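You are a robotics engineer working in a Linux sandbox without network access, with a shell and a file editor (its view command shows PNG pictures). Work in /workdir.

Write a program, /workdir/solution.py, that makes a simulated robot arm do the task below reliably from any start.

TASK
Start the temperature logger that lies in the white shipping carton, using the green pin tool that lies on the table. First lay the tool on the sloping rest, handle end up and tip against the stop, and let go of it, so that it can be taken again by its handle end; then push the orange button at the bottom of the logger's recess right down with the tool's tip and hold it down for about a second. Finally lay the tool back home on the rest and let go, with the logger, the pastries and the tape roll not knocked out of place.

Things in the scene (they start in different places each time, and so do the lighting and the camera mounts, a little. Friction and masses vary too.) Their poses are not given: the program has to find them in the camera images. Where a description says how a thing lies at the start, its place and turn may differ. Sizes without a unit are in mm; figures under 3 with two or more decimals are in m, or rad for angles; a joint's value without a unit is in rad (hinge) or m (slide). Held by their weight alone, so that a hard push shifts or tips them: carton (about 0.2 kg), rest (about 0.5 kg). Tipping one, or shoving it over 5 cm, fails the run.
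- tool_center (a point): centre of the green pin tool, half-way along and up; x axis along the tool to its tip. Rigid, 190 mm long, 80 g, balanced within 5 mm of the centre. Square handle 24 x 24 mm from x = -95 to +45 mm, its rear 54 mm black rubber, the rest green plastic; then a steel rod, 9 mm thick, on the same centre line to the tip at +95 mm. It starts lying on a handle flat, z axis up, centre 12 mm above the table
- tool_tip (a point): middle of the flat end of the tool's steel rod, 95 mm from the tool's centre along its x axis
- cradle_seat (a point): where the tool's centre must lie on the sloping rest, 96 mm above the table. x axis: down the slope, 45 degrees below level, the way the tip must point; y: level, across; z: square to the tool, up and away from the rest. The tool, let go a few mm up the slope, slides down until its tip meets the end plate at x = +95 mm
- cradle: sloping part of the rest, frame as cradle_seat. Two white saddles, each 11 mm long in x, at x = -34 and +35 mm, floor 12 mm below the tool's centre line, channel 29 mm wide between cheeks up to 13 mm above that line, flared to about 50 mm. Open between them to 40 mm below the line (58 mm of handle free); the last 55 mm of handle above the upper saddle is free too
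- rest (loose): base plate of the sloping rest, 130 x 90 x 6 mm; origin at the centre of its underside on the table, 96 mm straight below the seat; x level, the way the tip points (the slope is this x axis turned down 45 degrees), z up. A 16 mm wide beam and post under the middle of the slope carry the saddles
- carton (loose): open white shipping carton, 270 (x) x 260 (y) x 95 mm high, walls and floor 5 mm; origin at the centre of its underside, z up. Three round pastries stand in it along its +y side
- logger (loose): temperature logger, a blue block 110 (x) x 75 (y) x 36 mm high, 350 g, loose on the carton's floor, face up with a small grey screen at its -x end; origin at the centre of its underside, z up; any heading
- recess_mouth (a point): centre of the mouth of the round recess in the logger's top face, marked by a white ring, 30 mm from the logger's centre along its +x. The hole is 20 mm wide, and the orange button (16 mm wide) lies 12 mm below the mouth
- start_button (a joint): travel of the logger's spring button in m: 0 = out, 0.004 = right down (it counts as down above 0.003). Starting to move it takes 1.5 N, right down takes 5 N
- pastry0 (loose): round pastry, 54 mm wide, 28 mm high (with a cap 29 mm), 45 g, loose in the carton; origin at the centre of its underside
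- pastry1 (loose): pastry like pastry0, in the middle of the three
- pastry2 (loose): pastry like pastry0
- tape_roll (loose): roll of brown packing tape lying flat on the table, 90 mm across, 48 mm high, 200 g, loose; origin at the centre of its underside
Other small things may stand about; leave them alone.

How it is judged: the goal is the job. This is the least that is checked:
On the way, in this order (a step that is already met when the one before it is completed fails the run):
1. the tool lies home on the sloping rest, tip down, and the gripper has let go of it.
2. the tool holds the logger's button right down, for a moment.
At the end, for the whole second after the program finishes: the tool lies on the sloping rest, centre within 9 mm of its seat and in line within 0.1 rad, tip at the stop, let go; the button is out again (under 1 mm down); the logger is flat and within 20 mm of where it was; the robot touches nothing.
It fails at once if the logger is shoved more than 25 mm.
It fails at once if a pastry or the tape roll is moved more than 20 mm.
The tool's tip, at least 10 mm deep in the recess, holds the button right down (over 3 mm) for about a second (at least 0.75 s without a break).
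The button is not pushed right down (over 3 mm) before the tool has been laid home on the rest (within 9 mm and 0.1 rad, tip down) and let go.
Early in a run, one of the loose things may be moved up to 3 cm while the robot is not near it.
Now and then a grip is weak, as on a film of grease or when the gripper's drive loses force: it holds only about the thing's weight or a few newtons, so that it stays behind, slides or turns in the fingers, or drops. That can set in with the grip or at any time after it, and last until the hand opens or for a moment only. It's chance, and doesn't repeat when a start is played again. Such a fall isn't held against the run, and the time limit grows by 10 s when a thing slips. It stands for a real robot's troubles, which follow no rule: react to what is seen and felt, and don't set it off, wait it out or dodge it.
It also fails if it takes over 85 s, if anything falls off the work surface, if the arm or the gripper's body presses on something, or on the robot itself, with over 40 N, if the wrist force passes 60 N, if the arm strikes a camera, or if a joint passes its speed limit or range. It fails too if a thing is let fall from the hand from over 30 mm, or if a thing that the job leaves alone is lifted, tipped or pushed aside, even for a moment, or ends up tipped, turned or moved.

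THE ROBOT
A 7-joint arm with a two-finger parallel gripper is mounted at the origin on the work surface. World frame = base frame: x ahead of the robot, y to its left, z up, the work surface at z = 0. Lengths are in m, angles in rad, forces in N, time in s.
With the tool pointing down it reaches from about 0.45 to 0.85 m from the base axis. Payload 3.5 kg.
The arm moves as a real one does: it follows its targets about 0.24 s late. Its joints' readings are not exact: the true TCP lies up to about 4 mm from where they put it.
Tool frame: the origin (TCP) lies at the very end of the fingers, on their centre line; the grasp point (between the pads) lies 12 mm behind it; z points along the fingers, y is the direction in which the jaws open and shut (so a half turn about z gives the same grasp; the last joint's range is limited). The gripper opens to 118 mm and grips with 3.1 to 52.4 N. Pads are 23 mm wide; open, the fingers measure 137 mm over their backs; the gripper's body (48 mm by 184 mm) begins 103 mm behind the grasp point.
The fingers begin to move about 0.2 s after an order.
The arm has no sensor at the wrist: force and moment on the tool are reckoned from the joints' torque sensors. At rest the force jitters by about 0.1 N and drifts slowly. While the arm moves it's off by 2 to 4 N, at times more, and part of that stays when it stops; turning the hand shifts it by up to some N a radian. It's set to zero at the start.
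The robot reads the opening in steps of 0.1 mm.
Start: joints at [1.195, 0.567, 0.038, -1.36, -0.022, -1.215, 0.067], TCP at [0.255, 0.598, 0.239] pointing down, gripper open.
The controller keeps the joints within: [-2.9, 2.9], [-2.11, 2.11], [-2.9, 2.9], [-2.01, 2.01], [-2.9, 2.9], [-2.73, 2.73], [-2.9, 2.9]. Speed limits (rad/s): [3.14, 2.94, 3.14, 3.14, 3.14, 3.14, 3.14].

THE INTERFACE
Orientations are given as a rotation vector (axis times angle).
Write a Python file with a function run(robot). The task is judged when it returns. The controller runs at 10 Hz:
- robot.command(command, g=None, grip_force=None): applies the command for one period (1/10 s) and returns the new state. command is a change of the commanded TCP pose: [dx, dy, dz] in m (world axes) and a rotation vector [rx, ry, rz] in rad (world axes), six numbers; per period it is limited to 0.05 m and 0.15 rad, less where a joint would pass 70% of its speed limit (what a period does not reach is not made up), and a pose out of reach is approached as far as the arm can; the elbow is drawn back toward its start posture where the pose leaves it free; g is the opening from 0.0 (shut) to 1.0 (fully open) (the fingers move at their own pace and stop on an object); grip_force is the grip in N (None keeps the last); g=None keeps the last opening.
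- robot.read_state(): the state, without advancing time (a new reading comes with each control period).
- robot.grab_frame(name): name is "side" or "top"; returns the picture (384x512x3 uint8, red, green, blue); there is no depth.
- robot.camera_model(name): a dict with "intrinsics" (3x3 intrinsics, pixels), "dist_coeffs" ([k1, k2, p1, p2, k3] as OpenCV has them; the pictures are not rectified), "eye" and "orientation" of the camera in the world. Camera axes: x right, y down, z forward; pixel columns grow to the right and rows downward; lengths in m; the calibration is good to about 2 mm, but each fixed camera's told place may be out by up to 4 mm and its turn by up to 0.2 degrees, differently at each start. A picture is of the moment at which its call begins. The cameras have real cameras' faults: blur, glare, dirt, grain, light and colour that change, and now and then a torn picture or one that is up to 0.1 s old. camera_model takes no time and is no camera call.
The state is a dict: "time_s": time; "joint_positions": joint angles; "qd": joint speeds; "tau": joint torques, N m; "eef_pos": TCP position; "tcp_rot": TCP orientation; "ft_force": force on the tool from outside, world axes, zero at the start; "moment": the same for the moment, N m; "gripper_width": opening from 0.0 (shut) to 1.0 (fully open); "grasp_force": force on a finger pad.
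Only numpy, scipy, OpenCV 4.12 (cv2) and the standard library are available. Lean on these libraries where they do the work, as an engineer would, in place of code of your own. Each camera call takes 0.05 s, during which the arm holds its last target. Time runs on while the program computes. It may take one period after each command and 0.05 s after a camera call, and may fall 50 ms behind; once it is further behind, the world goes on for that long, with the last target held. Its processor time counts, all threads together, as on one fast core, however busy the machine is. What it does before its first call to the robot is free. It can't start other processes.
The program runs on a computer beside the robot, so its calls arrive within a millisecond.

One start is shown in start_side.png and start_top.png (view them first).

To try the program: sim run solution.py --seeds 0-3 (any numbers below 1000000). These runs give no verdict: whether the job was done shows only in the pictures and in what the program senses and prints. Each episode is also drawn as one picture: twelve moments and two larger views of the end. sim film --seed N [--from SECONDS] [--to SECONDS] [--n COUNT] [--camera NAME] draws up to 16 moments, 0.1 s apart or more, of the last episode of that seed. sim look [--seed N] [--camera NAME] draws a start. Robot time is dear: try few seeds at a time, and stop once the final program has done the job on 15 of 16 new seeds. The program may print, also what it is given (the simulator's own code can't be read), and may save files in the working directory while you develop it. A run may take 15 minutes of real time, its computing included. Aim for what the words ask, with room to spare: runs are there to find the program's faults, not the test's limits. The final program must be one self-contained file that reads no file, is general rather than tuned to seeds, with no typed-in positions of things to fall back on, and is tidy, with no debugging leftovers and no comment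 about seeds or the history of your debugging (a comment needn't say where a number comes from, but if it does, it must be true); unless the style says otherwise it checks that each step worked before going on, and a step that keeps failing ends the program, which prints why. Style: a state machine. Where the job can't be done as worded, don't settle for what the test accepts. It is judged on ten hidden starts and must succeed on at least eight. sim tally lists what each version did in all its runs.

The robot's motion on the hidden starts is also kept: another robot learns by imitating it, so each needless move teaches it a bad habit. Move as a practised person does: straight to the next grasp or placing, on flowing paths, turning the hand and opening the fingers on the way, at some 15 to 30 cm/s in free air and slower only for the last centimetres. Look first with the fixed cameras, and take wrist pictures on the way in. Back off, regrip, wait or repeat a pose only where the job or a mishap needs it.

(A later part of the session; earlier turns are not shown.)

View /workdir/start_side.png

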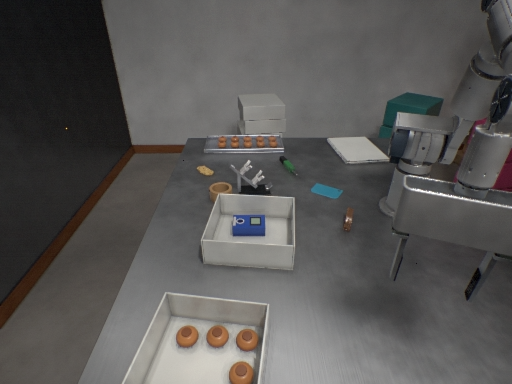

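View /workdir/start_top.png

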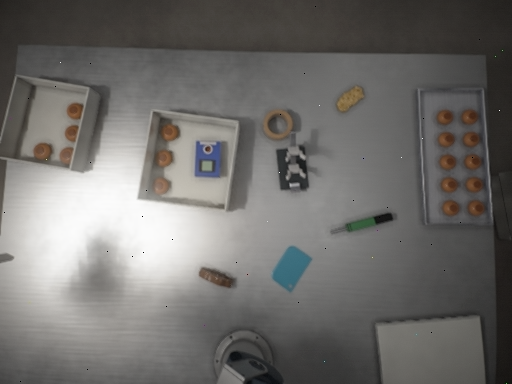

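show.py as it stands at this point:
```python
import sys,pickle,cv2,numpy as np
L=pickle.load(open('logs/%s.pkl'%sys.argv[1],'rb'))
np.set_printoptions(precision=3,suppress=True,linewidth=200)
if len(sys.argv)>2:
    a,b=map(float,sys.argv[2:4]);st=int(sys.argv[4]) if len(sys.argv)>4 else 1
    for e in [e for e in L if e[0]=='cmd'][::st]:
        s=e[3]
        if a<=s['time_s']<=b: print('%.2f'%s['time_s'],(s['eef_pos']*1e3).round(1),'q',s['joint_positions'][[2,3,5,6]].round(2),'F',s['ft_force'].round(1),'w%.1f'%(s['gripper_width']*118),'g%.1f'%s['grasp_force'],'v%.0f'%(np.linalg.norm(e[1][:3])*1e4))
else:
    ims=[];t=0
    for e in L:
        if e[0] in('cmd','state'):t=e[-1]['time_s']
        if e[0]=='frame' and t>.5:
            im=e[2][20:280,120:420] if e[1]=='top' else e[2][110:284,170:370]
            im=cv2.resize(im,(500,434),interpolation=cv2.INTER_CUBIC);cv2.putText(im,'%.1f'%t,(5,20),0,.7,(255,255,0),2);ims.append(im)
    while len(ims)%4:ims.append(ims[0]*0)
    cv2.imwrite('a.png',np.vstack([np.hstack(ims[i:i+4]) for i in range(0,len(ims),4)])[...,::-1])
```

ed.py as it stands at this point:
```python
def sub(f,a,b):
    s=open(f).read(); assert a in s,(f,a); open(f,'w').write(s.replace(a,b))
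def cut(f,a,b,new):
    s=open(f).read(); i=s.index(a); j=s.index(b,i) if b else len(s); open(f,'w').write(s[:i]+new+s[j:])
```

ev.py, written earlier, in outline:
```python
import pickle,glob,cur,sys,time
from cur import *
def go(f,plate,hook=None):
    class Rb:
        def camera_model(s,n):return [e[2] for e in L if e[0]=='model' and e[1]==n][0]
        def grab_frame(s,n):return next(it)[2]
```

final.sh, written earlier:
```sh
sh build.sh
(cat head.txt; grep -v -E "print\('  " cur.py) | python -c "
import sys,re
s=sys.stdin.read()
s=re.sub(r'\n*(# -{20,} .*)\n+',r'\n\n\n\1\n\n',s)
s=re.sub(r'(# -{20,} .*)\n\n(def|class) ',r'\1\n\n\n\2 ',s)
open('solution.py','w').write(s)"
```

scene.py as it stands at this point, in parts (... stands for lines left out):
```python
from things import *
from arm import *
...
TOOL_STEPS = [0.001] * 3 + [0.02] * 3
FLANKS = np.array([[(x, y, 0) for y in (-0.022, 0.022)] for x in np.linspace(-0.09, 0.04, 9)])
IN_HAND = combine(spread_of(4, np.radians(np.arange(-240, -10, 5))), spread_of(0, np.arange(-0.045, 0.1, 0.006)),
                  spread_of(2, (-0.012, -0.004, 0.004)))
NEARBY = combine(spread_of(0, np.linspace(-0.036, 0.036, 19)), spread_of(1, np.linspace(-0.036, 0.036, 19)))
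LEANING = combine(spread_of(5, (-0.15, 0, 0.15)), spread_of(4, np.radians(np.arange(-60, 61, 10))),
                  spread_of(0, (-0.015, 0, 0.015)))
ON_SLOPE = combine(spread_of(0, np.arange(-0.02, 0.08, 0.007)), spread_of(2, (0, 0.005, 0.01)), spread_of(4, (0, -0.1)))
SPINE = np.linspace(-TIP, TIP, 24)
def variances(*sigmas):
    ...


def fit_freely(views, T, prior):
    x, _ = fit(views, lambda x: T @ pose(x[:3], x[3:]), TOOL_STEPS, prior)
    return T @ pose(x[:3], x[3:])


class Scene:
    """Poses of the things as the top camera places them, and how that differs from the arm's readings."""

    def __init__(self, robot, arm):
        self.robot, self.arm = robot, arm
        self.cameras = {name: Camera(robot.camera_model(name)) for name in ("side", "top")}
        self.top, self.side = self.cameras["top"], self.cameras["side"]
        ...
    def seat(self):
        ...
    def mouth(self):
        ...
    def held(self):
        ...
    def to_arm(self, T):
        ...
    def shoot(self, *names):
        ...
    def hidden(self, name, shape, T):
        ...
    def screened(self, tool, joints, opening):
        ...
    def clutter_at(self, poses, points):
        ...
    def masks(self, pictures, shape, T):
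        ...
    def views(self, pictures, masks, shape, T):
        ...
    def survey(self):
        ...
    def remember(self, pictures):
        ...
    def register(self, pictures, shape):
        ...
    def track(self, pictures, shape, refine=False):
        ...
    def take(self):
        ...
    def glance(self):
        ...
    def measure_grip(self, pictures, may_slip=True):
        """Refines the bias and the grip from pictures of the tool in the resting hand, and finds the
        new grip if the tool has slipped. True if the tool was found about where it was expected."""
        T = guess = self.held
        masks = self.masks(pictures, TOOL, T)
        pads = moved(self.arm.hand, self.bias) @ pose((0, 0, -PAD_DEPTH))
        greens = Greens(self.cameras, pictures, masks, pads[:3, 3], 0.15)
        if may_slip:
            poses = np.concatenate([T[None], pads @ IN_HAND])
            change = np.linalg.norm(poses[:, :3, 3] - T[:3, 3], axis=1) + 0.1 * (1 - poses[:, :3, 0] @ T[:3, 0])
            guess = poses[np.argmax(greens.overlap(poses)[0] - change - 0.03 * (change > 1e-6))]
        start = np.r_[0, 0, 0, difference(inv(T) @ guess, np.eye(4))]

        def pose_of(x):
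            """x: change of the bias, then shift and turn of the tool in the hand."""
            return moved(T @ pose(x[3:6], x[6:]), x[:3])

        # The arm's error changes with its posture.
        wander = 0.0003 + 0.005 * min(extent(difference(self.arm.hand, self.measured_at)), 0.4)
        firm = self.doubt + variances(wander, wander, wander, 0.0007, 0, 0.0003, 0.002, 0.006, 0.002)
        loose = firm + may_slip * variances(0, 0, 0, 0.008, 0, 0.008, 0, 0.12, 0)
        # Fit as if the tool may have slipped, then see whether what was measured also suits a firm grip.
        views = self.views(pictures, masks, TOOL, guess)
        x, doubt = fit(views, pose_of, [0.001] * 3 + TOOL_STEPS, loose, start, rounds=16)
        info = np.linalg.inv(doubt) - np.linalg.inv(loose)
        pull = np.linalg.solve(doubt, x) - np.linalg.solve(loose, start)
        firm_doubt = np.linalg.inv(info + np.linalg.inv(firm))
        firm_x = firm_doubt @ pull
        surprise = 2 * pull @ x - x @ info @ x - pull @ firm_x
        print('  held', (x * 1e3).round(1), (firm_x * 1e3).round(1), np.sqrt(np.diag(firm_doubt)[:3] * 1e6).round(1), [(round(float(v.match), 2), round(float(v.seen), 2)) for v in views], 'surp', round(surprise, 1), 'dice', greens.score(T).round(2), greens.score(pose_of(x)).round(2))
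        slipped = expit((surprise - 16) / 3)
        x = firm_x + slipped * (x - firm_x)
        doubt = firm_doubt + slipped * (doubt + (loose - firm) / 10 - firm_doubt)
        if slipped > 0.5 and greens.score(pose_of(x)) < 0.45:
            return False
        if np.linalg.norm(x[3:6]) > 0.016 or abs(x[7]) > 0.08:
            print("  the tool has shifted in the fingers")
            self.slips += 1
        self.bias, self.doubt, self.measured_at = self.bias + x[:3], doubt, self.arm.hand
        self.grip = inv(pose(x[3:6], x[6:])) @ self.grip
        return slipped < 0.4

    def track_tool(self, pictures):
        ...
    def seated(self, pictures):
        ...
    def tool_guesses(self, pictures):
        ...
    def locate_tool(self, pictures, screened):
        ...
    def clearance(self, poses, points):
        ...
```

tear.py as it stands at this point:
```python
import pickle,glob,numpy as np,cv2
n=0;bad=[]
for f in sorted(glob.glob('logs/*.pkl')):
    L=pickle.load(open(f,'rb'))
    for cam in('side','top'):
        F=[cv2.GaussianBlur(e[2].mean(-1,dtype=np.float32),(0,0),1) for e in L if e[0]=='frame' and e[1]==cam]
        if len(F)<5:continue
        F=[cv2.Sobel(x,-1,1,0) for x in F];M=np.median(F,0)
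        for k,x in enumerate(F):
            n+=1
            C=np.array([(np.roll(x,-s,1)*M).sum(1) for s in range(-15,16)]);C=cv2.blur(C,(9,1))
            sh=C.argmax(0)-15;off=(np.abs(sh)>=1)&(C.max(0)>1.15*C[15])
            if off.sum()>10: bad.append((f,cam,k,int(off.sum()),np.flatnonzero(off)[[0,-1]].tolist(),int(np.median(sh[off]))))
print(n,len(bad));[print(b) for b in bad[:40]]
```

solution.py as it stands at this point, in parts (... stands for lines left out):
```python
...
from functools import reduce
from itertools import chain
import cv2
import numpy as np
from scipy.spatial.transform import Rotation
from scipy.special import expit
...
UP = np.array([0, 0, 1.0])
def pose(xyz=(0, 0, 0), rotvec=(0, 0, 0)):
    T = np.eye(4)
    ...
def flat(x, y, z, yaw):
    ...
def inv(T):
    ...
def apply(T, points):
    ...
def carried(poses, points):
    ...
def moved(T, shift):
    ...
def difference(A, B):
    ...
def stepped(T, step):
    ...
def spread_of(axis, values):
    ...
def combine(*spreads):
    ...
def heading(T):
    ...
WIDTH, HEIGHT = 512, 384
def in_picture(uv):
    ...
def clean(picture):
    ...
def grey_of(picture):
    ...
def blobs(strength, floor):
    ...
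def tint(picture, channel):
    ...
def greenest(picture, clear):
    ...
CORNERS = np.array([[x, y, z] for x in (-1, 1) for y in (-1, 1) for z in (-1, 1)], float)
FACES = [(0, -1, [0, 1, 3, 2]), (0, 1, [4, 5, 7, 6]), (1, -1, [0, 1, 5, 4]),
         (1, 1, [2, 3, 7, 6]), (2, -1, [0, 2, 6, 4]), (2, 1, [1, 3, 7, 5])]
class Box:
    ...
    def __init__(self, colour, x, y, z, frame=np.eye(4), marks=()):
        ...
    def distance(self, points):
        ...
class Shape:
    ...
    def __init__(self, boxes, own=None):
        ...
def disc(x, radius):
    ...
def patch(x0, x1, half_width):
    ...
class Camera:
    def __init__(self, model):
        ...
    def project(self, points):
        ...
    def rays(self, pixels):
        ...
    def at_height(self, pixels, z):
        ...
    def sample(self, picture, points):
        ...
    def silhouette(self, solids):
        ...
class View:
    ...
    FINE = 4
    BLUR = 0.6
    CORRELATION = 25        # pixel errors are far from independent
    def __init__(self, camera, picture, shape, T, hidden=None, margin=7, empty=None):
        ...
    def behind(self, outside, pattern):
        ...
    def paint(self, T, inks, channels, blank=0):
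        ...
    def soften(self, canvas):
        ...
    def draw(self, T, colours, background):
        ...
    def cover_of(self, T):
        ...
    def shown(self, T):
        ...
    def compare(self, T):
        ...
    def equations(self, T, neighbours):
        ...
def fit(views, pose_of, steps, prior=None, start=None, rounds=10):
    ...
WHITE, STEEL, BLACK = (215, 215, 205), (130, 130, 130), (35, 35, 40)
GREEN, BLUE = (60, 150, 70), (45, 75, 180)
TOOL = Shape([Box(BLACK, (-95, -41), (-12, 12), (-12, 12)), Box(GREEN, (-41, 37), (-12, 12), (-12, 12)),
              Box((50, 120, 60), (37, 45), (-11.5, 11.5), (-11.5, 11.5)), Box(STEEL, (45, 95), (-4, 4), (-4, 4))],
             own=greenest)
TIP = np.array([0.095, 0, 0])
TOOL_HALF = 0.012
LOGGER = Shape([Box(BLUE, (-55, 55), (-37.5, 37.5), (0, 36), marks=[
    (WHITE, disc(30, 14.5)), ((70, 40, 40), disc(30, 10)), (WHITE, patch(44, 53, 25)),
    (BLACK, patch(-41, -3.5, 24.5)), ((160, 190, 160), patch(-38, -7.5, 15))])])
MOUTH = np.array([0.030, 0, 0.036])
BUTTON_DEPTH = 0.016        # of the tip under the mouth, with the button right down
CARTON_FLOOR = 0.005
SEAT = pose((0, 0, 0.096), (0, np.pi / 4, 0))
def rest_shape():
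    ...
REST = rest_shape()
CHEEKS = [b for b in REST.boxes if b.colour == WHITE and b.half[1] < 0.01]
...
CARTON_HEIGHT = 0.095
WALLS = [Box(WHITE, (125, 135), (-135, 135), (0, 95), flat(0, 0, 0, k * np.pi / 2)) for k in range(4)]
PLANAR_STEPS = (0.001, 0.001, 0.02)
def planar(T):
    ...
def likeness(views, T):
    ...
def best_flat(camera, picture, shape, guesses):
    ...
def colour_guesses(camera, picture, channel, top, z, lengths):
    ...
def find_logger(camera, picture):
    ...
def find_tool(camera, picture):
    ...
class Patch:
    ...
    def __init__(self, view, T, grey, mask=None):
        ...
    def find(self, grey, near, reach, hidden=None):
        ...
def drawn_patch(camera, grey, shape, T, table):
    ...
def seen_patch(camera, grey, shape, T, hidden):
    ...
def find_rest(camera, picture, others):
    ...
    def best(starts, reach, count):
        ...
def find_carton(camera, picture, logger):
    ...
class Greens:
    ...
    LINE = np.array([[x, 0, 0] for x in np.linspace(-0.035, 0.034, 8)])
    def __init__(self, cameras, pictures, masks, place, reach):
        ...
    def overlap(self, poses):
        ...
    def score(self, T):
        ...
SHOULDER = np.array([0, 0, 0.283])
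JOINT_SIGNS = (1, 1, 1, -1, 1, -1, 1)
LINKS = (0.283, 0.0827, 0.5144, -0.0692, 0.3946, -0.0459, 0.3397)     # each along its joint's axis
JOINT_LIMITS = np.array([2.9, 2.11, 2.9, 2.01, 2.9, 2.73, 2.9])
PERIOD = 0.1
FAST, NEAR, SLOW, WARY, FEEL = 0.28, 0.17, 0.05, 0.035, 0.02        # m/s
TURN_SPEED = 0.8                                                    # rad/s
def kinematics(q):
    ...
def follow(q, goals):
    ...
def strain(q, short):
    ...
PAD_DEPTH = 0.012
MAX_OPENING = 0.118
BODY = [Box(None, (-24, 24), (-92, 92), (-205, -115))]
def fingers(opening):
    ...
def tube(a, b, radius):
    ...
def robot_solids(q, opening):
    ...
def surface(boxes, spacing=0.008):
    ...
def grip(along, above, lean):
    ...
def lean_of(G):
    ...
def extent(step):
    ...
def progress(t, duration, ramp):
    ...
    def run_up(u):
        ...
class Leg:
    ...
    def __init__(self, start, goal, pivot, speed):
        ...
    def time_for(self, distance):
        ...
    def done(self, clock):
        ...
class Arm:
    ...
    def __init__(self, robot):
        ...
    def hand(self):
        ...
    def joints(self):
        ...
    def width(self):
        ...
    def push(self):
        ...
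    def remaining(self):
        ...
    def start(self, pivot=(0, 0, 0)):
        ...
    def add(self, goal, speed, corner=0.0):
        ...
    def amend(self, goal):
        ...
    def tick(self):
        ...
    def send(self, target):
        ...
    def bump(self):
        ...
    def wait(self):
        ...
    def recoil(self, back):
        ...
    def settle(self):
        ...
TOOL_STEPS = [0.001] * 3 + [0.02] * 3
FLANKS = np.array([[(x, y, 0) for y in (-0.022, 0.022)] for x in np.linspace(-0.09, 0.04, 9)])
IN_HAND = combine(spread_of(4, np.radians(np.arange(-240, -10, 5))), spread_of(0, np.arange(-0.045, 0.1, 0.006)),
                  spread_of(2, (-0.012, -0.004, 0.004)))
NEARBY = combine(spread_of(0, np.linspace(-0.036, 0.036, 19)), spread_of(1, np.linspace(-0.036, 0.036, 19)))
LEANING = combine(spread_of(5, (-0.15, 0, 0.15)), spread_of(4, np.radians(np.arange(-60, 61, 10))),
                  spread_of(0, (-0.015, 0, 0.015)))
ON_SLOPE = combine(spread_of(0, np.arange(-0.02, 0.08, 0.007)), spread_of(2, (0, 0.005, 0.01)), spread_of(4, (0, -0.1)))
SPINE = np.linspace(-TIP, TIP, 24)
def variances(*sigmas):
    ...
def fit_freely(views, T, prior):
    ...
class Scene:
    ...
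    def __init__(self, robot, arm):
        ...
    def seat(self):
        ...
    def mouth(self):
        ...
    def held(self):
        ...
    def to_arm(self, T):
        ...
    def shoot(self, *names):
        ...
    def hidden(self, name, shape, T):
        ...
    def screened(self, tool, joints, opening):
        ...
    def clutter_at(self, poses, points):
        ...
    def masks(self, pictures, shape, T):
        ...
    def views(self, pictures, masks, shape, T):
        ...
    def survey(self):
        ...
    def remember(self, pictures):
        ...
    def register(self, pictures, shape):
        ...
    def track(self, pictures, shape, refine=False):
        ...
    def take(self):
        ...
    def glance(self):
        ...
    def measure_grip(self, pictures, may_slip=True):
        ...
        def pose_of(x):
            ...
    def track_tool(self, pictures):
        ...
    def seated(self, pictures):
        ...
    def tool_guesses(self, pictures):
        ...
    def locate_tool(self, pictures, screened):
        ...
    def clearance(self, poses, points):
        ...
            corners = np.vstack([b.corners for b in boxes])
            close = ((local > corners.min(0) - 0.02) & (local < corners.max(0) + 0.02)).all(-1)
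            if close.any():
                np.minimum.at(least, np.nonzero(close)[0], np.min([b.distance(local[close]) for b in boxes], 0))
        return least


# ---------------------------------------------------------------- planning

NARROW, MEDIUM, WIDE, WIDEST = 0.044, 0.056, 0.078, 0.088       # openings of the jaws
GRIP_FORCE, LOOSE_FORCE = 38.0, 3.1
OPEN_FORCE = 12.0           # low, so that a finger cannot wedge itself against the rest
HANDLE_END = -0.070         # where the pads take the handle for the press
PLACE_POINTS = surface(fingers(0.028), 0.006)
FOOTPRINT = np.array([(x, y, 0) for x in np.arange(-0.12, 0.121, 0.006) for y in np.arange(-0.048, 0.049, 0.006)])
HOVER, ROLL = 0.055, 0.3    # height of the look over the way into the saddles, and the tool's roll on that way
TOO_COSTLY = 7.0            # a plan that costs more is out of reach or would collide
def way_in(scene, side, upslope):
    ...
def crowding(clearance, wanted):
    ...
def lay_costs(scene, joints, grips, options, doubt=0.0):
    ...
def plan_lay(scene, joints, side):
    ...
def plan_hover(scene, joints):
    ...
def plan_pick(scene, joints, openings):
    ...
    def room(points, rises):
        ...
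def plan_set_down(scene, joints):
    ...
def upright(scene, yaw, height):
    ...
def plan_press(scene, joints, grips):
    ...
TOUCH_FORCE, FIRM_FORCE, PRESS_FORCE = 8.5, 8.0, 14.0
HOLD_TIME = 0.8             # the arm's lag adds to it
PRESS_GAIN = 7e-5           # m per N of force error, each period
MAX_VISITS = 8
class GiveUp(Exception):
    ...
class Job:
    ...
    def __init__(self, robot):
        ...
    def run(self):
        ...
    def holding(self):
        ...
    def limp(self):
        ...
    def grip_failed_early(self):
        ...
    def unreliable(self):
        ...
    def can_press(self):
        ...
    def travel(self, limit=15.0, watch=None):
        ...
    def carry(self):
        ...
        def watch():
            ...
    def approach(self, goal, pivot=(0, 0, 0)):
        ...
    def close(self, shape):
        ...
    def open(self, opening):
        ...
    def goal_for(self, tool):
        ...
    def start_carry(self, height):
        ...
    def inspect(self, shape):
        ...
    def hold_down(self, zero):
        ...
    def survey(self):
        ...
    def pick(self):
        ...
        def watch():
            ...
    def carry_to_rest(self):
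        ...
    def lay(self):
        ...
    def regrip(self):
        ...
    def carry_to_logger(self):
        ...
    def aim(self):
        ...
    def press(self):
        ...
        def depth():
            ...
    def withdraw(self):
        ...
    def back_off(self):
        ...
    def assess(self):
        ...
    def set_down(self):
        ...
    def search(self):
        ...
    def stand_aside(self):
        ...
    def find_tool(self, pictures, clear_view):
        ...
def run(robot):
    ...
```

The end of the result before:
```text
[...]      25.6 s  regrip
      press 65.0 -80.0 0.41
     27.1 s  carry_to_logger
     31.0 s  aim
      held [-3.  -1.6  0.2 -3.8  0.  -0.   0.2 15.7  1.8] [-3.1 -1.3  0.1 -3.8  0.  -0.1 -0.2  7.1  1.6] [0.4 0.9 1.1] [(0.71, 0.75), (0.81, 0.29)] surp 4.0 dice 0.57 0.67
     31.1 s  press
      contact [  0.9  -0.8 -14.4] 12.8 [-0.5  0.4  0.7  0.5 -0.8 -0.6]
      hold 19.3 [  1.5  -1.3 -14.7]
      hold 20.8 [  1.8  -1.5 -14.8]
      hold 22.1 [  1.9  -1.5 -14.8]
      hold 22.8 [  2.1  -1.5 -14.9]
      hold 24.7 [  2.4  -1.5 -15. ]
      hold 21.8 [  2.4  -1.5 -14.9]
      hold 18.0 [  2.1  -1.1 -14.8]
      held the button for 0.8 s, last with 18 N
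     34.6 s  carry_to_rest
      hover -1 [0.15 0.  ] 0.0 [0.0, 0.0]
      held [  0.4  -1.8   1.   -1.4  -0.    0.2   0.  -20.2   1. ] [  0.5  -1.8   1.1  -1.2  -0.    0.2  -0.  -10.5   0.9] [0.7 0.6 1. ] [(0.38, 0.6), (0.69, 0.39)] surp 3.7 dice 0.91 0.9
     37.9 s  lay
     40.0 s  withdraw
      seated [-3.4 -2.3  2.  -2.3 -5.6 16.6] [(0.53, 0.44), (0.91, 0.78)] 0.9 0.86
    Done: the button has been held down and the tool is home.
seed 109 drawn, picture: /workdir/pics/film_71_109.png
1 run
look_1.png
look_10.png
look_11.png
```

```bash
cd /workdir; export OPENBLAS_NUM_THREADS=1; python replay.py 57043 a.png | grep held | cut -c1-250; python show.py 57043 9.2 10.6; python -c "
import cv2;a=cv2.imread('a.png');cv2.imwrite('a.png',a[:768])"
```

View /workdir/a.png

```text
  held [-0.2 -1.4  1.1 -0.3 -0.   0.1 -0.3  0.8 -0.7] [-0.2 -1.4  1.1 -0.3 -0.   0.1 -0.3  0.8 -0.7] [1.6 0.8 3.6] [(0.62, 0.54), (0.44, 0.25)] surp 0.4 dice 0.73 0.79
  held [  1.6   0.2   2.    4.1   0.    5.6   1.9 -20.3   1.2] [ 0.6  0.3  0.3  1.6 -0.   5.3  1.6 -4.5  0.7] [0.8 0.6 1.3] [(0.77, 0.64), (0.58, 0.39)] surp 14.8 dice 0.67 0.8
  held [ -0.2  -0.1   0.2   2.9   0.    9.   -1.7 133.7   0. ] [ -0.3  -0.2   0.6   2.7  -0.    7.7  -0.2 106.6   0.2] [0.8 0.6 1.2] [(0.08, 0.56), (-0.09, 0.3)] surp 51.3 dice 0.75 0.88
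  held [-0.1 -0.1 -0.  -0.1 -0.  -1.3 -0.7 24.5  0.5] [-0.1 -0.1 -0.  -0.2 -0.  -1.  -0.7 20.1  0.5] [0.8 0.7 1.2] [(-0.03, 0.58), (-0.1, 0.31)] surp 0.5 dice 0.84 0.83
  held [ 0.9 -1.5  0.5 -0.8  0.   0.   0.5  3.9 -1.2] [ 0.9 -1.5  0.5 -0.8  0.   0.   0.5  3.9 -1.2] [0.9 0.5 1.5] [(0.64, 0.34), (0.78, 0.74)] surp 1.1 dice 0.86 0.91
  held [ 0.7 -1.3 -0.4 -1.7 -0.   4.2 -0.1 25.6  1.5] [ 0.4 -1.6  0.7 -1.2  0.1  2.8  0.1 12.7  0.8] [0.9 0.4 1.2] [(0.63, 0.69), (0.55, 0.42)] surp 14.3 dice 0.74 0.84
  held [-3.  -1.6  0.2 -3.8  0.  -0.   0.2 15.7  1.8] [-3.1 -1.3  0.1 -3.8  0.  -0.1 -0.2  7.1  1.6] [0.4 0.9 1.1] [(0.71, 0.75), (0.81, 0.29)] surp 4.0 dice 0.57 0.67
  held the button for 0.8 s, last with 18 N
  held [  0.4  -1.8   1.   -1.4  -0.    0.2   0.  -20.2   1. ] [  0.5  -1.8   1.1  -1.2  -0.    0.2  -0.  -10.5   0.9] [0.7 0.6 1. ] [(0.38, 0.6), (0.69, 0.39)] surp 3.7 dice 0.91 0.9
Done: the button has been held down and the tool is home.
9.27 [ 440.4 -197.2  181.2] q [ 0.04 -1.87 -0.97 -1.06] F [-1.1 -1.6  2.5] w23.9 g37.5 v7
9.37 [ 439.6 -195.3  172.5] q [ 0.04 -1.88 -0.94 -1.07] F [ 0.6  0.1 -0.4] w23.9 g37.5 v0
9.47 [ 438.9 -193.9  166.9] q [ 0.04 -1.89 -0.93 -1.08] F [-0.2  0.5  0.1] w23.9 g37.5 v0
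9.57 [ 438.8 -193.1  164.3] q [ 0.04 -1.89 -0.93 -1.08] F [-0.8 -0.6  2.3] w23.9 g37.5 v0
9.67 [ 438.8 -192.7  163.2] q [ 0.04 -1.89 -0.92 -1.08] F [-0.8  0.8  2.2] w23.9 g37.5 v0
```

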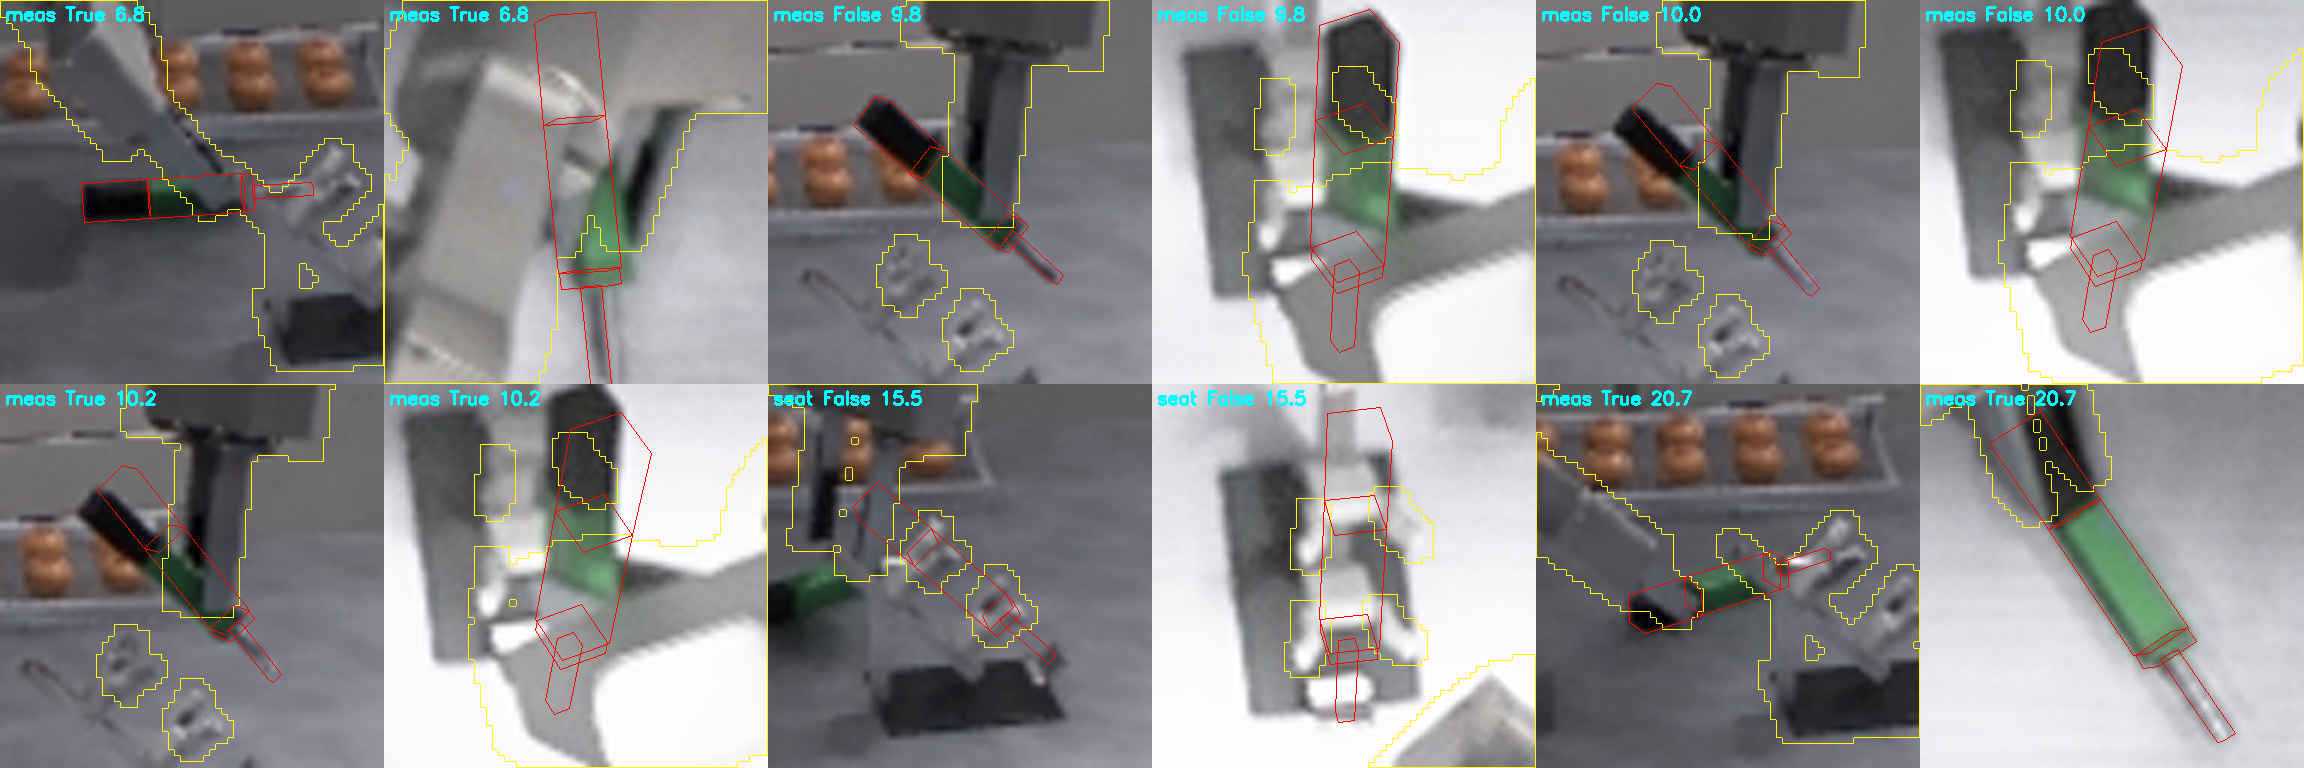

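```bash
cd /workdir; export OPENBLAS_NUM_THREADS=1; python - <<'E'
from ed import *
sub('scene.py',"""            guess = poses[np.argmax(greens.overlap(poses)[0] - change - 0.03 * (change > 1e-6))]
""","""            best = np.argmax(greens.overlap(poses)[0] - change - 0.03 * (change > 1e-6))
            if best:
                guess = max(T, poses[best],
                            key=lambda P: greens.score(P) + likeness(self.views(pictures, masks, TOOL, P), P))
""")
E
cp cur.py old.py; sh final.sh; python replay.py 57043 a.png | grep held | head -3| cut -c1-250
cat > ev2.py <<'E'
import ev,cur,old,glob,numpy as np,pickle,copy
from cur import *
# every resting look in the logs, measured with and without the new test
f0=cur.Scene.measure_grip;src=open('old.py').read()
ns=dict(cur.__dict__);exec(src[src.index('class Scene'):src.index('# ---------------------------------------------------------------- planning')],ns);f1=ns['Scene'].measure_grip
def g(s,P,**k):
    t=copy.copy(s);f1(t,P);r=f0(s,P)
    d=extent(difference(s.held,t.held))
    if d>.003:
        lk=lambda T:round(likeness(s.views(P,s.masks(P,TOOL,T),TOOL,T),T),2)
        print(name,round(s.arm.state['time_s'],1),'diff %.0f'%(d*1e3),'new',lk(s.held),'old',lk(t.held))
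    return r
cur.Scene.measure_grip=g
for name in sorted(glob.glob('logs/*.pkl')):ev.go(name,1)
E
python ev2.py
```

```text
  held [-0.2 -1.4  1.1 -0.3 -0.   0.1 -0.3  0.8 -0.7] [-0.2 -1.4  1.1 -0.3 -0.   0.1 -0.3  0.8 -0.7] [1.6 0.8 3.6] [(0.62, 0.54), (0.44, 0.25)] surp 0.4 dice 0.73 0.79
  held [  1.6   0.2   2.    4.1   0.    5.6   1.9 -20.3   1.2] [ 0.6  0.3  0.3  1.6 -0.   5.3  1.6 -4.5  0.7] [0.8 0.6 1.3] [(0.77, 0.64), (0.58, 0.39)] surp 14.8 dice 0.67 0.8
  held [ 0.5 -0.3 -0.7  0.6 -0.   0.3  1.  -7.5  0.6] [ 0.5 -0.3 -0.7  0.5 -0.   0.3  1.  -6.7  0.6] [0.7 0.4 1. ] [(0.75, 0.65), (0.65, 0.39)] surp 0.9 dice 0.75 0.74
Traceback (most recent call last):
  File "/workdir/replay.py", line 44, in <module>
    try: run(R())
         ~~~^^^^^
  File "/workdir/cur.py", line 1672, in run
    Job(robot).run()
    ~~~~~~~~~~~~~~^^
  File "/workdir/cur.py", line 1303, in run
    state = state()
  File "/workdir/cur.py", line 1644, in search
    return self.find_tool(self.scene.shoot(), clear_view=False) or self.stand_aside
           ~~~~~~~~~~~~~~^^^^^^^^^^^^^^^^^^^^^^^^^^^^^^^^^^^^^^
  File "/workdir/cur.py", line 1667, in find_tool
    return self.pick if scene.locate_tool(pictures, 0.5 if clear_view else 0.0) else None
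                        ~~~~~~~~~~~~~~~~~^^^^^^^^^^^^^^^^^^^^^^^^^^^^^^^^^^^^^^
TypeError: wrap.<locals>.g() takes 2 positional arguments but 3 were given
```

```bash
cd /workdir; export OPENBLAS_NUM_THREADS=1; sim run dev.py --seeds 110-114 | grep -v -E "patch|track|->|  hold " | sed -E 's/held \[[^]]*\] /held /' | cut -c1-190
```

```text
seed 110: stopped at 38.06 s: the force at the wrist passed 60 N (38.06 s, 3.9 s of it while the program computed)
  peaks (forces smoothed over 0.04 s; joint_speed as a share of its limit): {'wrist_N': 60.21, 'joint_speed': 0.28}
  printed:
    id 62423 []
      0.0 s  survey
      0.2 s  pick
      pick [16.  0. -0.] 35.0 0.0 0.4 0.078
      held [-0.9 -0.1 -0.8  0.1  0.  -0.1 -0.5 -3.6  0.3] [1.3 1.2 3.6] [(0.61, 0.71)] surp 0.3 dice 0.77 0.74
      6.1 s  carry_to_rest
      hover 1 [-0.15  0.  ] 0.0 [0.97, 0.29]
      held [ 1.3 -0.3  1.4 -1.7 -0.1  5.4  1.3 -1.6  0.6] [0.7 0.5 0.9] [(0.38, 0.69), (0.66, 0.5)] surp 14.8 dice 0.73 0.83
      held [ 0.4 -0.1 -0.3  1.  -0.   0.4  1.3  0.8  0.1] [0.4 0.4 0.8] [(0.38, 0.7), (0.69, 0.48)] surp 0.7 dice 0.8 0.8
      9.3 s  lay
      seated [ 0.9  0.1  1.7 -0.5 14.1  0.7] [(0.34, 0.35)] 0.76 0.75
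     11.7 s  regrip
      press 65.0 -60.0 0.33
      bumped into something: [-22.4   1.2  26.4] N
     12.0 s  back_off
     12.5 s  assess
     12.8 s  search
      seated [13.6 -0.1  1.5  0.2 13.4  4.7] [(-0.28, 0.35)] 0.81 0.8
      located [555. 155. 132.] [-20. -48.] [0.61, 0.53]
     13.0 s  stand_aside
      seated [ 6.8  0.1  1.2 -0.6 16.8  1. ] [(-0.36, 0.39), (-0.15, 0.92)] 0.44 0.49
      located [581.  -1.  35.] [-171.  -17.] [1.45, 1.12]
     15.5 s  pick
      pick [22.  0. -4.] -15.0 5.32 409.68 0.044
      held [-0.4  0.7 -0.2  0.8 -0.1 -0.2 -0.1  0.7 -0.7] [1.  0.8 1.2] [(0.38, 0.16), (-0.16, 0.15)] surp 0.8 dice 0.12 0.1
     20.4 s  carry_to_rest
      hover -1 [ 0.3  -0.25] 0.0 [360.48, 481.61]
     20.4 s  set_down
      spot [ 0.03 -0.09  0.5 ] 0.98
      bumped into something: [ 9.4  4.7 24.8] N
     24.0 s  back_off
     24.4 s  assess
      held [ -0.2   2.6  30.4  23.2   0.3   4.7  -9.6 451.6   0.6] [0.9 0.6 1.2] [(0.77, 0.58), (-0.09, 0.63)] surp 3227.4 dice 0.23 0.7
      the tool has shifted in the fingers
      held [-0.   0.2 -0.2 -1.3 -0.   0.4 -0.3  0.9  0.3] [0.6 0.5 1.2] [(0.74, 0.59), (-0.1, 0.63)] surp 0.5 dice 0.7 0.69
     25.1 s  carry_to_rest
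      hover -1 [0. 0.] 0.0 [59.07, 59.67]
     25.1 s  set_down
      spot [-0.03  0.    0.  ] 0.23
     28.9 s  back_off
     29.7 s  assess
     30.0 s  search
      seated [ -6.2  -0.7  -1.6  -0.  -42.8   4.5] [(-0.13, 0.54), (-0.39, 0.9)] 0.0 0.0
     30.2 s  pick
      pick [16.  0. -0.] 35.0 0.0 0.19 0.044
      held [ 0.2 -0.4  0.2  1.   0.   0.1 -0.3 -5.7  0. ] [1.1 0.9 1.5] [(0.62, 0.7)] surp 0.5 dice 0.81 0.82
     32.3 s  carry_to_rest
      hover 1 [-0.15  0.  ] 0.0 [0.53, 0.06]
      held [-1.  -3.5  2.  -2.9  0.   4.1  1.4  0.7  2.1] [0.6 0.6 0.8] [(0.34, 0.7), (0.59, 0.48)] surp 35.6 dice 0.6 0.79
      held [ 0.1  0.   0.2  0.6 -0.  -0.5  0.6  0.2  0.9] [0.5 0.4 0.7] [(0.39, 0.71), (0.52, 0.49)] surp -0.0 dice 0.78 0.81
     35.8 s  lay
seed 111: ran (30.17 s, 2.12 s of it while the program computed)
  peaks (forces smoothed over 0.04 s; joint_speed as a share of its limit): {'wrist_N': 22.12, 'joint_speed': 0.48}
  printed:
    id 86834 []
      0.0 s  survey
      0.2 s  pick
      pick [12.  0. -2.] 25.0 0.0 0.0 0.078
      pick [11.  0. -3.] 20.0 0.0 0.0 0.078
      held [-3.1 -0.7  0.4 -0.1 -0.   0.  -0.  -1.3 -0.1] [1.  3.2 3.9] [(0.51, 0.29), (0.62, 0.31)] surp 0.6 dice 0.84 0.91
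      6.5 s  carry_to_rest
      hover 1 [0. 0.] 0.0 [0.8, 0.0]
      held [ 0.5 -2.5 -3.8  2.1 -0.   4.7  2.8  4.5  0.9] [0.9 0.6 1.3] [(0.58, 0.71), (0.42, 0.43)] surp 2.9 dice 0.76 0.85
     10.5 s  lay
      seated [ 1.7  0.5  0.5 -1.2 -6.1  9.6] [(0.59, 0.4), (0.78, 0.62)] 0.78 0.81
     12.9 s  regrip
      press 60.0 -80.0 0.43
     14.9 s  carry_to_logger
     18.6 s  aim
      held [ 3.1 -1.3 -0.  -3.1 -0.1 -1.5  1.2 -1.8  2.1] [0.4 1.  1.3] [(0.6, 0.68), (0.77, 0.67)] surp 7.5 dice 0.76 0.77
     18.7 s  press
      contact [  0.5  -0.6 -14. ] 8.8 [2.  1.1 1.5 2.2 0.7 2.  2.3 1.4]
      held the button for 0.8 s, last with 21 N
     22.1 s  carry_to_rest
      hover -1 [0.15 0.  ] 0.0 [0.0, 0.0]
      held [-0.7 -4.5  1.8  2.8 -0.2  4.4  1.6  3.  -0.1] [0.8 0.5 0.9] [(0.53, 0.67), (0.76, 0.45)] surp 27.0 dice 0.85 0.91
      held [-0.3 -0.1  0.   0.3 -0.  -0.9  0.2 -4.3  0.9] [0.6 0.4 0.8] [(0.55, 0.68), (0.8, 0.46)] surp 0.5 dice 0.92 0.92
     25.9 s  lay
     27.9 s  withdraw
      seated [ 0.5 -3.3  1.  -0.1 -8.  26.1] [(0.51, 0.57), (0.91, 0.38)] 0.84 0.82
    Done: the button has been held down and the tool is home.
seed 112: ran (28.67 s, 2.02 s of it while the program computed)
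  peaks (forces smoothed over 0.04 s; joint_speed as a share of its limit): {'wrist_N': 25.57, 'joint_speed': 0.47}
  printed:
    id 62556 []
      0.0 s  survey
      0.2 s  pick
      pick [14.  0. -1.] 30.0 0.23 0.9 0.078
      held [ 1.1 -1.   0.8 -0.1 -0.   0.1  0.1 -3.8  0.3] [1.2 2.7 3.7] [(0.79, 0.6)] surp 0.5 dice 0.77 0.78
      6.9 s  carry_to_rest
      hover 1 [0. 0.] 0.0 [10.38, 0.53]
      held [ 0.9  0.   3.7  2.  -0.  -2.8  0.2  1.7  0.4] [0.8 0.6 1. ] [(0.66, 0.73), (0.57, 0.53)] surp 3.9 dice 0.86 0.84
     10.1 s  lay
      seated [ -1.9  -2.8   1.3  -0.7 -13.7  16. ] [(0.57, 0.44), (0.4, 0.61)] 0.84 0.86
     12.6 s  regrip
      press 60.0 -40.0 0.29
     14.4 s  carry_to_logger
     17.5 s  aim
      held [-2.   2.2 -0.2 -1.1 -0.1  2.8 -1.  -3.7  0.6] [0.4 0.7 1. ] [(0.75, 0.67), (0.61, 0.23)] surp 8.6 dice 0.85 0.82
     17.6 s  press
      contact [  1.7  -1.1 -16.3] 11.4 [1.  1.7 1.  0.4 0.4 1.8 0.7]
      held the button for 0.8 s, last with 15 N
     21.1 s  carry_to_rest
      hover -1 [0. 0.] 0.0 [0.0, 0.0]
      held [ 1.7 -0.1 -2.  -1.7 -0.  -1.4 -1.   4.3 -0.2] [0.9 0.5 1. ] [(0.84, 0.65), (0.82, 0.52)] surp 9.1 dice 0.84 0.87
     24.2 s  lay
     26.2 s  withdraw
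      seated [-3.7 -1.9  1.  -0.1 -4.8  5. ] [(0.58, 0.48), (0.72, 0.82)] 0.89 0.8
    Done: the button has been held down and the tool is home.
seed 113: ran (47.13 s, 3.02 s of it while the program computed)
  peaks (forces smoothed over 0.04 s; joint_speed as a share of its limit): {'wrist_N': 22.91, 'joint_speed': 0.4}
  printed:
    id 9348 []
      0.0 s  survey
      0.2 s  pick
      pick [18.  0.  0.] 40.0 0.02 1.13 0.078
      held [-0.3  0.5 -1.   0.2 -0.  -0.1 -0.1  2.4 -0.4] [1.4 2.6 3.8] [(0.9, 0.25)] surp 0.3 dice 0.62 0.63
      6.2 s  carry_to_rest
      hover 1 [-0.15  0.  ] 0.0 [1.73, 0.5]
      held [ 0.9 -1.2 -4.5 -1.8 -0.   3.9  0.3 -9.1 -0.5] [0.8 0.5 0.9] [(0.8, 0.74), (0.74, 0.47)] surp 5.3 dice 0.86 0.85
      9.2 s  lay
      seated [ 2.7  0.2  1.6 -2.4 12.2 -2.1] [(0.69, 0.41)] 0.85 0.82
     11.6 s  regrip
      press 55.0 -100.0 0.54
     13.1 s  carry_to_logger
     17.2 s  aim
      held [  3.4 -12.9   0.    6.6  -0.   -4.    1.3  29.   -0.6] [0.4 1.1 1.2] [(0.67, 0.77), (0.52, 0.85)] surp 93.2 dice 0.6 0.74
      the tool has shifted in the fingers
      held [ 0.   0.1 -0.3 -0.5 -0.1  0.5  0.2 -6.6  0.7] [0.3 1.7 0.9] [(0.63, 0.8), (0.52, 0.83)] surp 0.3 dice 0.75 0.76
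     17.5 s  carry_to_logger
     19.0 s  aim
      held [ 0.4 -0.4  0.3 -1.7 -0.1  0.5  0.4 12.  -0.5] [0.3 1.6 0.8] [(0.62, 0.79), (0.57, 0.81)] surp 8.3 dice 0.76 0.75
     19.1 s  press
      contact [  0.4  -0.4 -20.3] 10.9 [2.7 2.2 2.  2.7 2.7 2.8 2.9 2.9]
      held the button for 0.8 s, last with 21 N
     23.1 s  carry_to_rest
      hover -1 [0. 0.] 0.0 [0.0, 0.0]
      held [-0.8 -0.3  2.3 -0.7  0.   5.   0.7 67.7 -0.7] [0.6 0.6 1.1] [(0.48, 0.67), (0.92, 0.59)] surp 56.0 dice 0.77 0.9
      the tool has shifted in the fingers
      held [ 0.   0.  -1.  -0.6  0.   0.7  1.   5.3  0.7] [0.5 0.4 1.1] [(0.52, 0.68), (0.92, 0.59)] surp 0.7 dice 0.87 0.88
     27.2 s  carry_to_rest
      hover -1 [0. 0.] 0.0 [0.0, 0.0]
     27.2 s  set_down
      spot [-0.09  0.    0.5 ] 0.55
     32.0 s  back_off
     32.8 s  assess
     33.1 s  search
      seated [-1.8 -1.1  0.8  0.6  1.5 -2.7] [(-0.17, 0.33), (-0.25, 0.87)] 0.1 0.22
     33.3 s  pick
      pick [-62.   0.   0.] 40.0 0.0 0.0 0.044
      held [-1.1  0.6 -1.1 -0.7 -0.2 -0.3  0.1  0.9  2.2] [0.8 0.5 1.4] [(0.66, 0.54), (0.87, 0.8)] surp 1.6 dice 0.93 0.92
     37.8 s  carry_to_rest
      hover -1 [0. 0.] 0.0 [0.14, 0.0]
     38.0 s  assess
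      the grip is weak: putting the tool back
     38.3 s  search
      seated [ 1.5  0.1  0.8  0.4  3.9 -0.4] [(0.68, 0.17), (0.48, 0.16)] 0.36 0.54
     38.8 s  pick
      pick [-62.   0.   0.] 40.0 0.0 0.0 0.044
      held [-0.5 -0.1 -0.1 -0.8 -0.2 -0.7 -0.2  2.1  1.4] [0.6 0.4 1.4] [(0.67, 0.54), (0.88, 0.79)] surp 1.7 dice 0.93 0.93
     39.9 s  carry_to_rest
      hover -1 [0. 0.] 0.0 [0.13, 0.0]
      held [ 0.2 -2.3  2.1 -2.   0.  -1.5 -1.1 11.6  0.4] [0.7 0.5 1.2] [(0.58, 0.73), (0.9, 0.38)] surp 11.7 dice 0.86 0.88
     42.9 s  lay
     44.9 s  withdraw
      seated [-1.  -4.   0.4 -1.7 13.2  6.2] [(0.61, 0.48), (0.92, 0.51)] 0.92 0.79
    Done: the button has been held down and the tool is home.
seed 114: stopped at 95.01 s: out of time (95.01 s, 7.45 s of it while the program computed)
  peaks (forces smoothed over 0.04 s; joint_speed as a share of its limit): {'wrist_N': 26.19, 'joint_speed': 0.33}
  printed:
    id 90193 []
      0.0 s  survey
      0.2 s  pick
      pick [-63.   0.  -0.] 35.0 0.0 0.0 0.078
      held [-2.2  0.1 -0.1  0.3 -0.1 -0.1  0.4 -0.8 -1.1] [0.8 2.7 4. ] [(0.89, 0.77)] surp 0.5 dice 0.95 0.95
      6.7 s  carry_to_rest
      hover 1 [ 0.   -0.25] 0.0 [0.11, 0.0]
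      held [  2.8  -4.   -0.2   2.    0.   -9.4  -1.4 124.1  -6.4] [0.7 0.5 1.5] [(0.88, 0.77), (0.63, 0.47)] surp 218.4 dice 0.75 0.96
      the tool has shifted in the fingers
      held [ -0.   -0.1  -0.2   0.3  -0.1   1.2  -0.1 -32.6  -0.7] [0.6 0.4 1. ] [(0.92, 0.77), (0.63, 0.48)] surp 1.1 dice 0.95 0.94
     10.8 s  carry_to_rest
      hover 1 [0. 0.] 0.0 [0.0, 0.0]
      held [ 0.1 -0.2 -0.2 -1.5 -0.1 -1.  -1.3 17.1 -0.6] [0.5 0.4 0.9] [(0.88, 0.73), (0.6, 0.46)] surp 12.0 dice 0.9 0.92
     12.0 s  lay
      seated [ 4.4 -2.2 -0.1  0.3 22.9  7.2] [(0.2, 0.4), (0.81, 0.57)] 0.6 0.6
     14.1 s  regrip
      press 75.0 -60.0 0.3
     15.9 s  back_off
     16.9 s  assess
     17.1 s  search
      seated [ 8.7  0.1  0.3 -0.4  3.2  1.8] [(-0.2, 0.49)] 0.28 0.5
      located [ 536. -127.   64.] [172. -33.] [1.53, 0.93]
     17.4 s  stand_aside
      seated [ 0.7 -1.5 -0.7  1.4 -8.3  0.8] [(-0.36, 0.62), (-0.33, 0.89)] 0.22 0.53
      located [ 535. -134.   58.] [175. -31.] [1.83, 1.48]
     20.1 s  pick
      pick [22.  0. -4.] -15.0 3.11 358.11 0.088
      held [ 0.2 -0.7  0.8  0.9  0.   0.2  0.  -2.6  0.3] [1.  0.8 1.2] [(0.89, 0.63)] surp 1.0 dice 0.91 0.9
     25.2 s  carry_to_rest
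      hover -1 [ 0.3  -0.25] 0.0 [305.86, 514.02]
     25.2 s  set_down
      spot [ 0.   -0.09  0.  ] 0.45
     25.8 s  back_off
     25.9 s  assess
     26.5 s  search
      seated [ 8.2 -0.1 -0.7  0.3 16.  -2.4] [(-0.29, 0.6)] 0.24 0.43
      located [456. 214.  81.] [87. 49.] [0.94, 0.68]
     27.2 s  stand_aside
      seated [ -1.7  -0.1  -0.6   1.3 -29.   -2.7] [(-0.31, 0.63), (-0.27, 0.88)] 0.32 0.68
      located [ 535. -135.   59.] [174. -30.] [1.79, 1.15]
     29.9 s  pick
      pick [22.  0. -4.] -15.0 6.5 371.5 0.088
      held [-0.1 -0.1 -0.   0.8  0.  -0.  -0.2 -1.9 -0.1] [0.9 0.8 1.1] [(0.88, 0.61)] surp 0.1 dice 0.91 0.89
     35.4 s  carry_to_rest
      hover -1 [ 0.3  -0.25] 0.0 [319.75, 531.46]
     35.4 s  set_down
      spot [ 0.   -0.09  0.  ] 0.45
     40.1 s  back_off
     40.9 s  assess
     41.2 s  search
      seated [-2.9  0.6  0.3  0.4  8.5 -2.1] [(-0.16, 0.62)] 0.41 0.51
     41.4 s  pick
      pick [16.  0. -0.] 35.0 0.0 0.67 0.044
      held [-1.7  0.4 -0.6  0.4  0.  -0.2  0.1  0.2 -0. ] [0.8 1.8 2. ] [(0.78, 0.13), (0.79, 0.43)] surp 0.8 dice 0.9 0.89
     46.4 s  carry_to_rest
      hover 1 [-0.15  0.  ] 0.0 [1.35, 0.65]
      held [ 0.5 -0.8  1.8 -0.3  0.   1.1  2.  -5.5  1.6] [0.7 0.6 1. ] [(0.93, 0.77), (0.63, 0.51)] surp 3.2 dice 0.87 0.89
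     50.6 s  lay
      seated [-1.3 -1.4 -1.5  1.2 -7.2  5.9] [(-0.61, 0.48), (0.27, 0.47)] 0.0 0.0
      seated [ -1.   -1.7  -1.6   0.6 -12.1   8.6] [(-0.52, 0.48), (0.26, 0.47)] 0.0 0.0
      seated [-0.9 -1.4 -1.6  0.6 -9.3 10.3] [(-0.53, 0.48), (0.27, 0.47)] 0.0 0.0
     53.4 s  search
      seated [ -0.3  -1.6  -2.    0.  -17.4   6.4] [(-0.35, 0.49), (0.27, 0.47)] 0.0 0.0
      located [0. 0. 0.] [ 0. -0.] []
     53.7 s  stand_aside
      seated [ 1.4  0.1 -0.2  0.1 10.9 -7. ] [(-0.4, 0.62), (0.01, 0.88)] 0.08 0.1
      located [ 574. -184.   16.] [137.  -3.] [1.82, 1.8]
     56.7 s  pick
      pick [-63.   0.  -0.] 35.0 0.07 0.0 0.044
      held [-0.6 -0.4  0.2 -0.3  0.   0.  -0.1  1.2 -0.4] [1.2 1.4 1.5] [(0.77, 0.25), (0.13, 0.15)] surp 0.2 dice 0.79 0.79
     62.5 s  carry_to_rest
      hover -1 [ 0.   -0.25] 0.0 [0.03, 0.0]
      held [ 0.4 -1.   1.1 -0.7 -0.1 -0.2  0.2  5.6 -0.3] [0.7 0.4 1.1] [(0.91, 0.71), (0.91, 0.46)] surp 2.0 dice 0.9 0.89
     65.2 s  lay
      seated [-5.1 -0.7 -1.4 -0.  35.6 -7.2] [(-0.1, 0.35), (0.59, 0.4)] 0.53 0.52
     67.3 s  regrip
      press 75.0 -60.0 0.3
     69.5 s  back_off
     70.4 s  assess
     70.8 s  search
      seated [-1.1 -0.2 -0.1 -0.2 14.9 -5. ] [(-0.24, 0.47), (-0.06, 0.24)] 0.1 0.11
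      located [ 559. -139.   82.] [-24.   2.] [-0.1, 0.21]
     71.0 s  stand_aside
      seated [-0.1  2.9 -0.3 -0.2 16.6 -8.4] [(-0.31, 0.62), (-0.01, 0.87)] 0.42 0.37
      located [ 581. -169.   15.] [146.  -3.] [1.79, 1.78]
     73.8 s  pick
      pick [-64.   0.  -1.] 30.0 3.75 0.0 0.044
      held [-0.  -0.3 -0.4 -0.3  0.  -0.1 -0.   7.3 -0.7] [1.1 0.9 1.4] [(0.82, 0.49), (0.83, 0.2)] surp 0.7 dice 0.85 0.85
     79.7 s  carry_to_rest
      hover 1 [ 0.   -0.25] 0.0 [0.25, 0.01]
      held [-0.1 -1.2  1.1 -0.5  0.   1.3  0.1 -2.   0.7] [0.7 0.4 1.1] [(0.91, 0.78), (0.69, 0.47)] surp 4.6 dice 0.94 0.93
     82.4 s  lay
      seated [ -0.2  -2.1  -1.8   0.3  37.  -11.8] [(0.0, 0.42), (0.77, 0.29)] 0.31 0.28
     84.6 s  regrip
      press 75.0 -60.0 0.3
     86.9 s  back_off
     87.8 s  assess
     88.1 s  search
      seated [ 0.5 -0.5 -1.   0.2  7.5 -3.3] [(-0.11, 0.47)] 0.09 0.07
      located [ 583. -132.   26.] [171.  -2.] [1.6, 1.51]
     88.3 s  stand_aside
      seated [-2.2 -2.4 -1.5  0.  -4.  28.7] [(-0.24, 0.64), (0.75, 0.88)] 0.59 0.46
     91.1 s  regrip
      press 75.0 -60.0 0.3
seed 110 drawn, picture: /workdir/pics/film_76_110.png
seed 111 drawn, picture: /workdir/pics/film_76_111.png
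seed 112 drawn, picture: /workdir/pics/film_76_112.png
seed 113 drawn, picture: /workdir/pics/film_76_113.png
seed 114 drawn, picture: /workdir/pics/film_76_114.png
5 run
```

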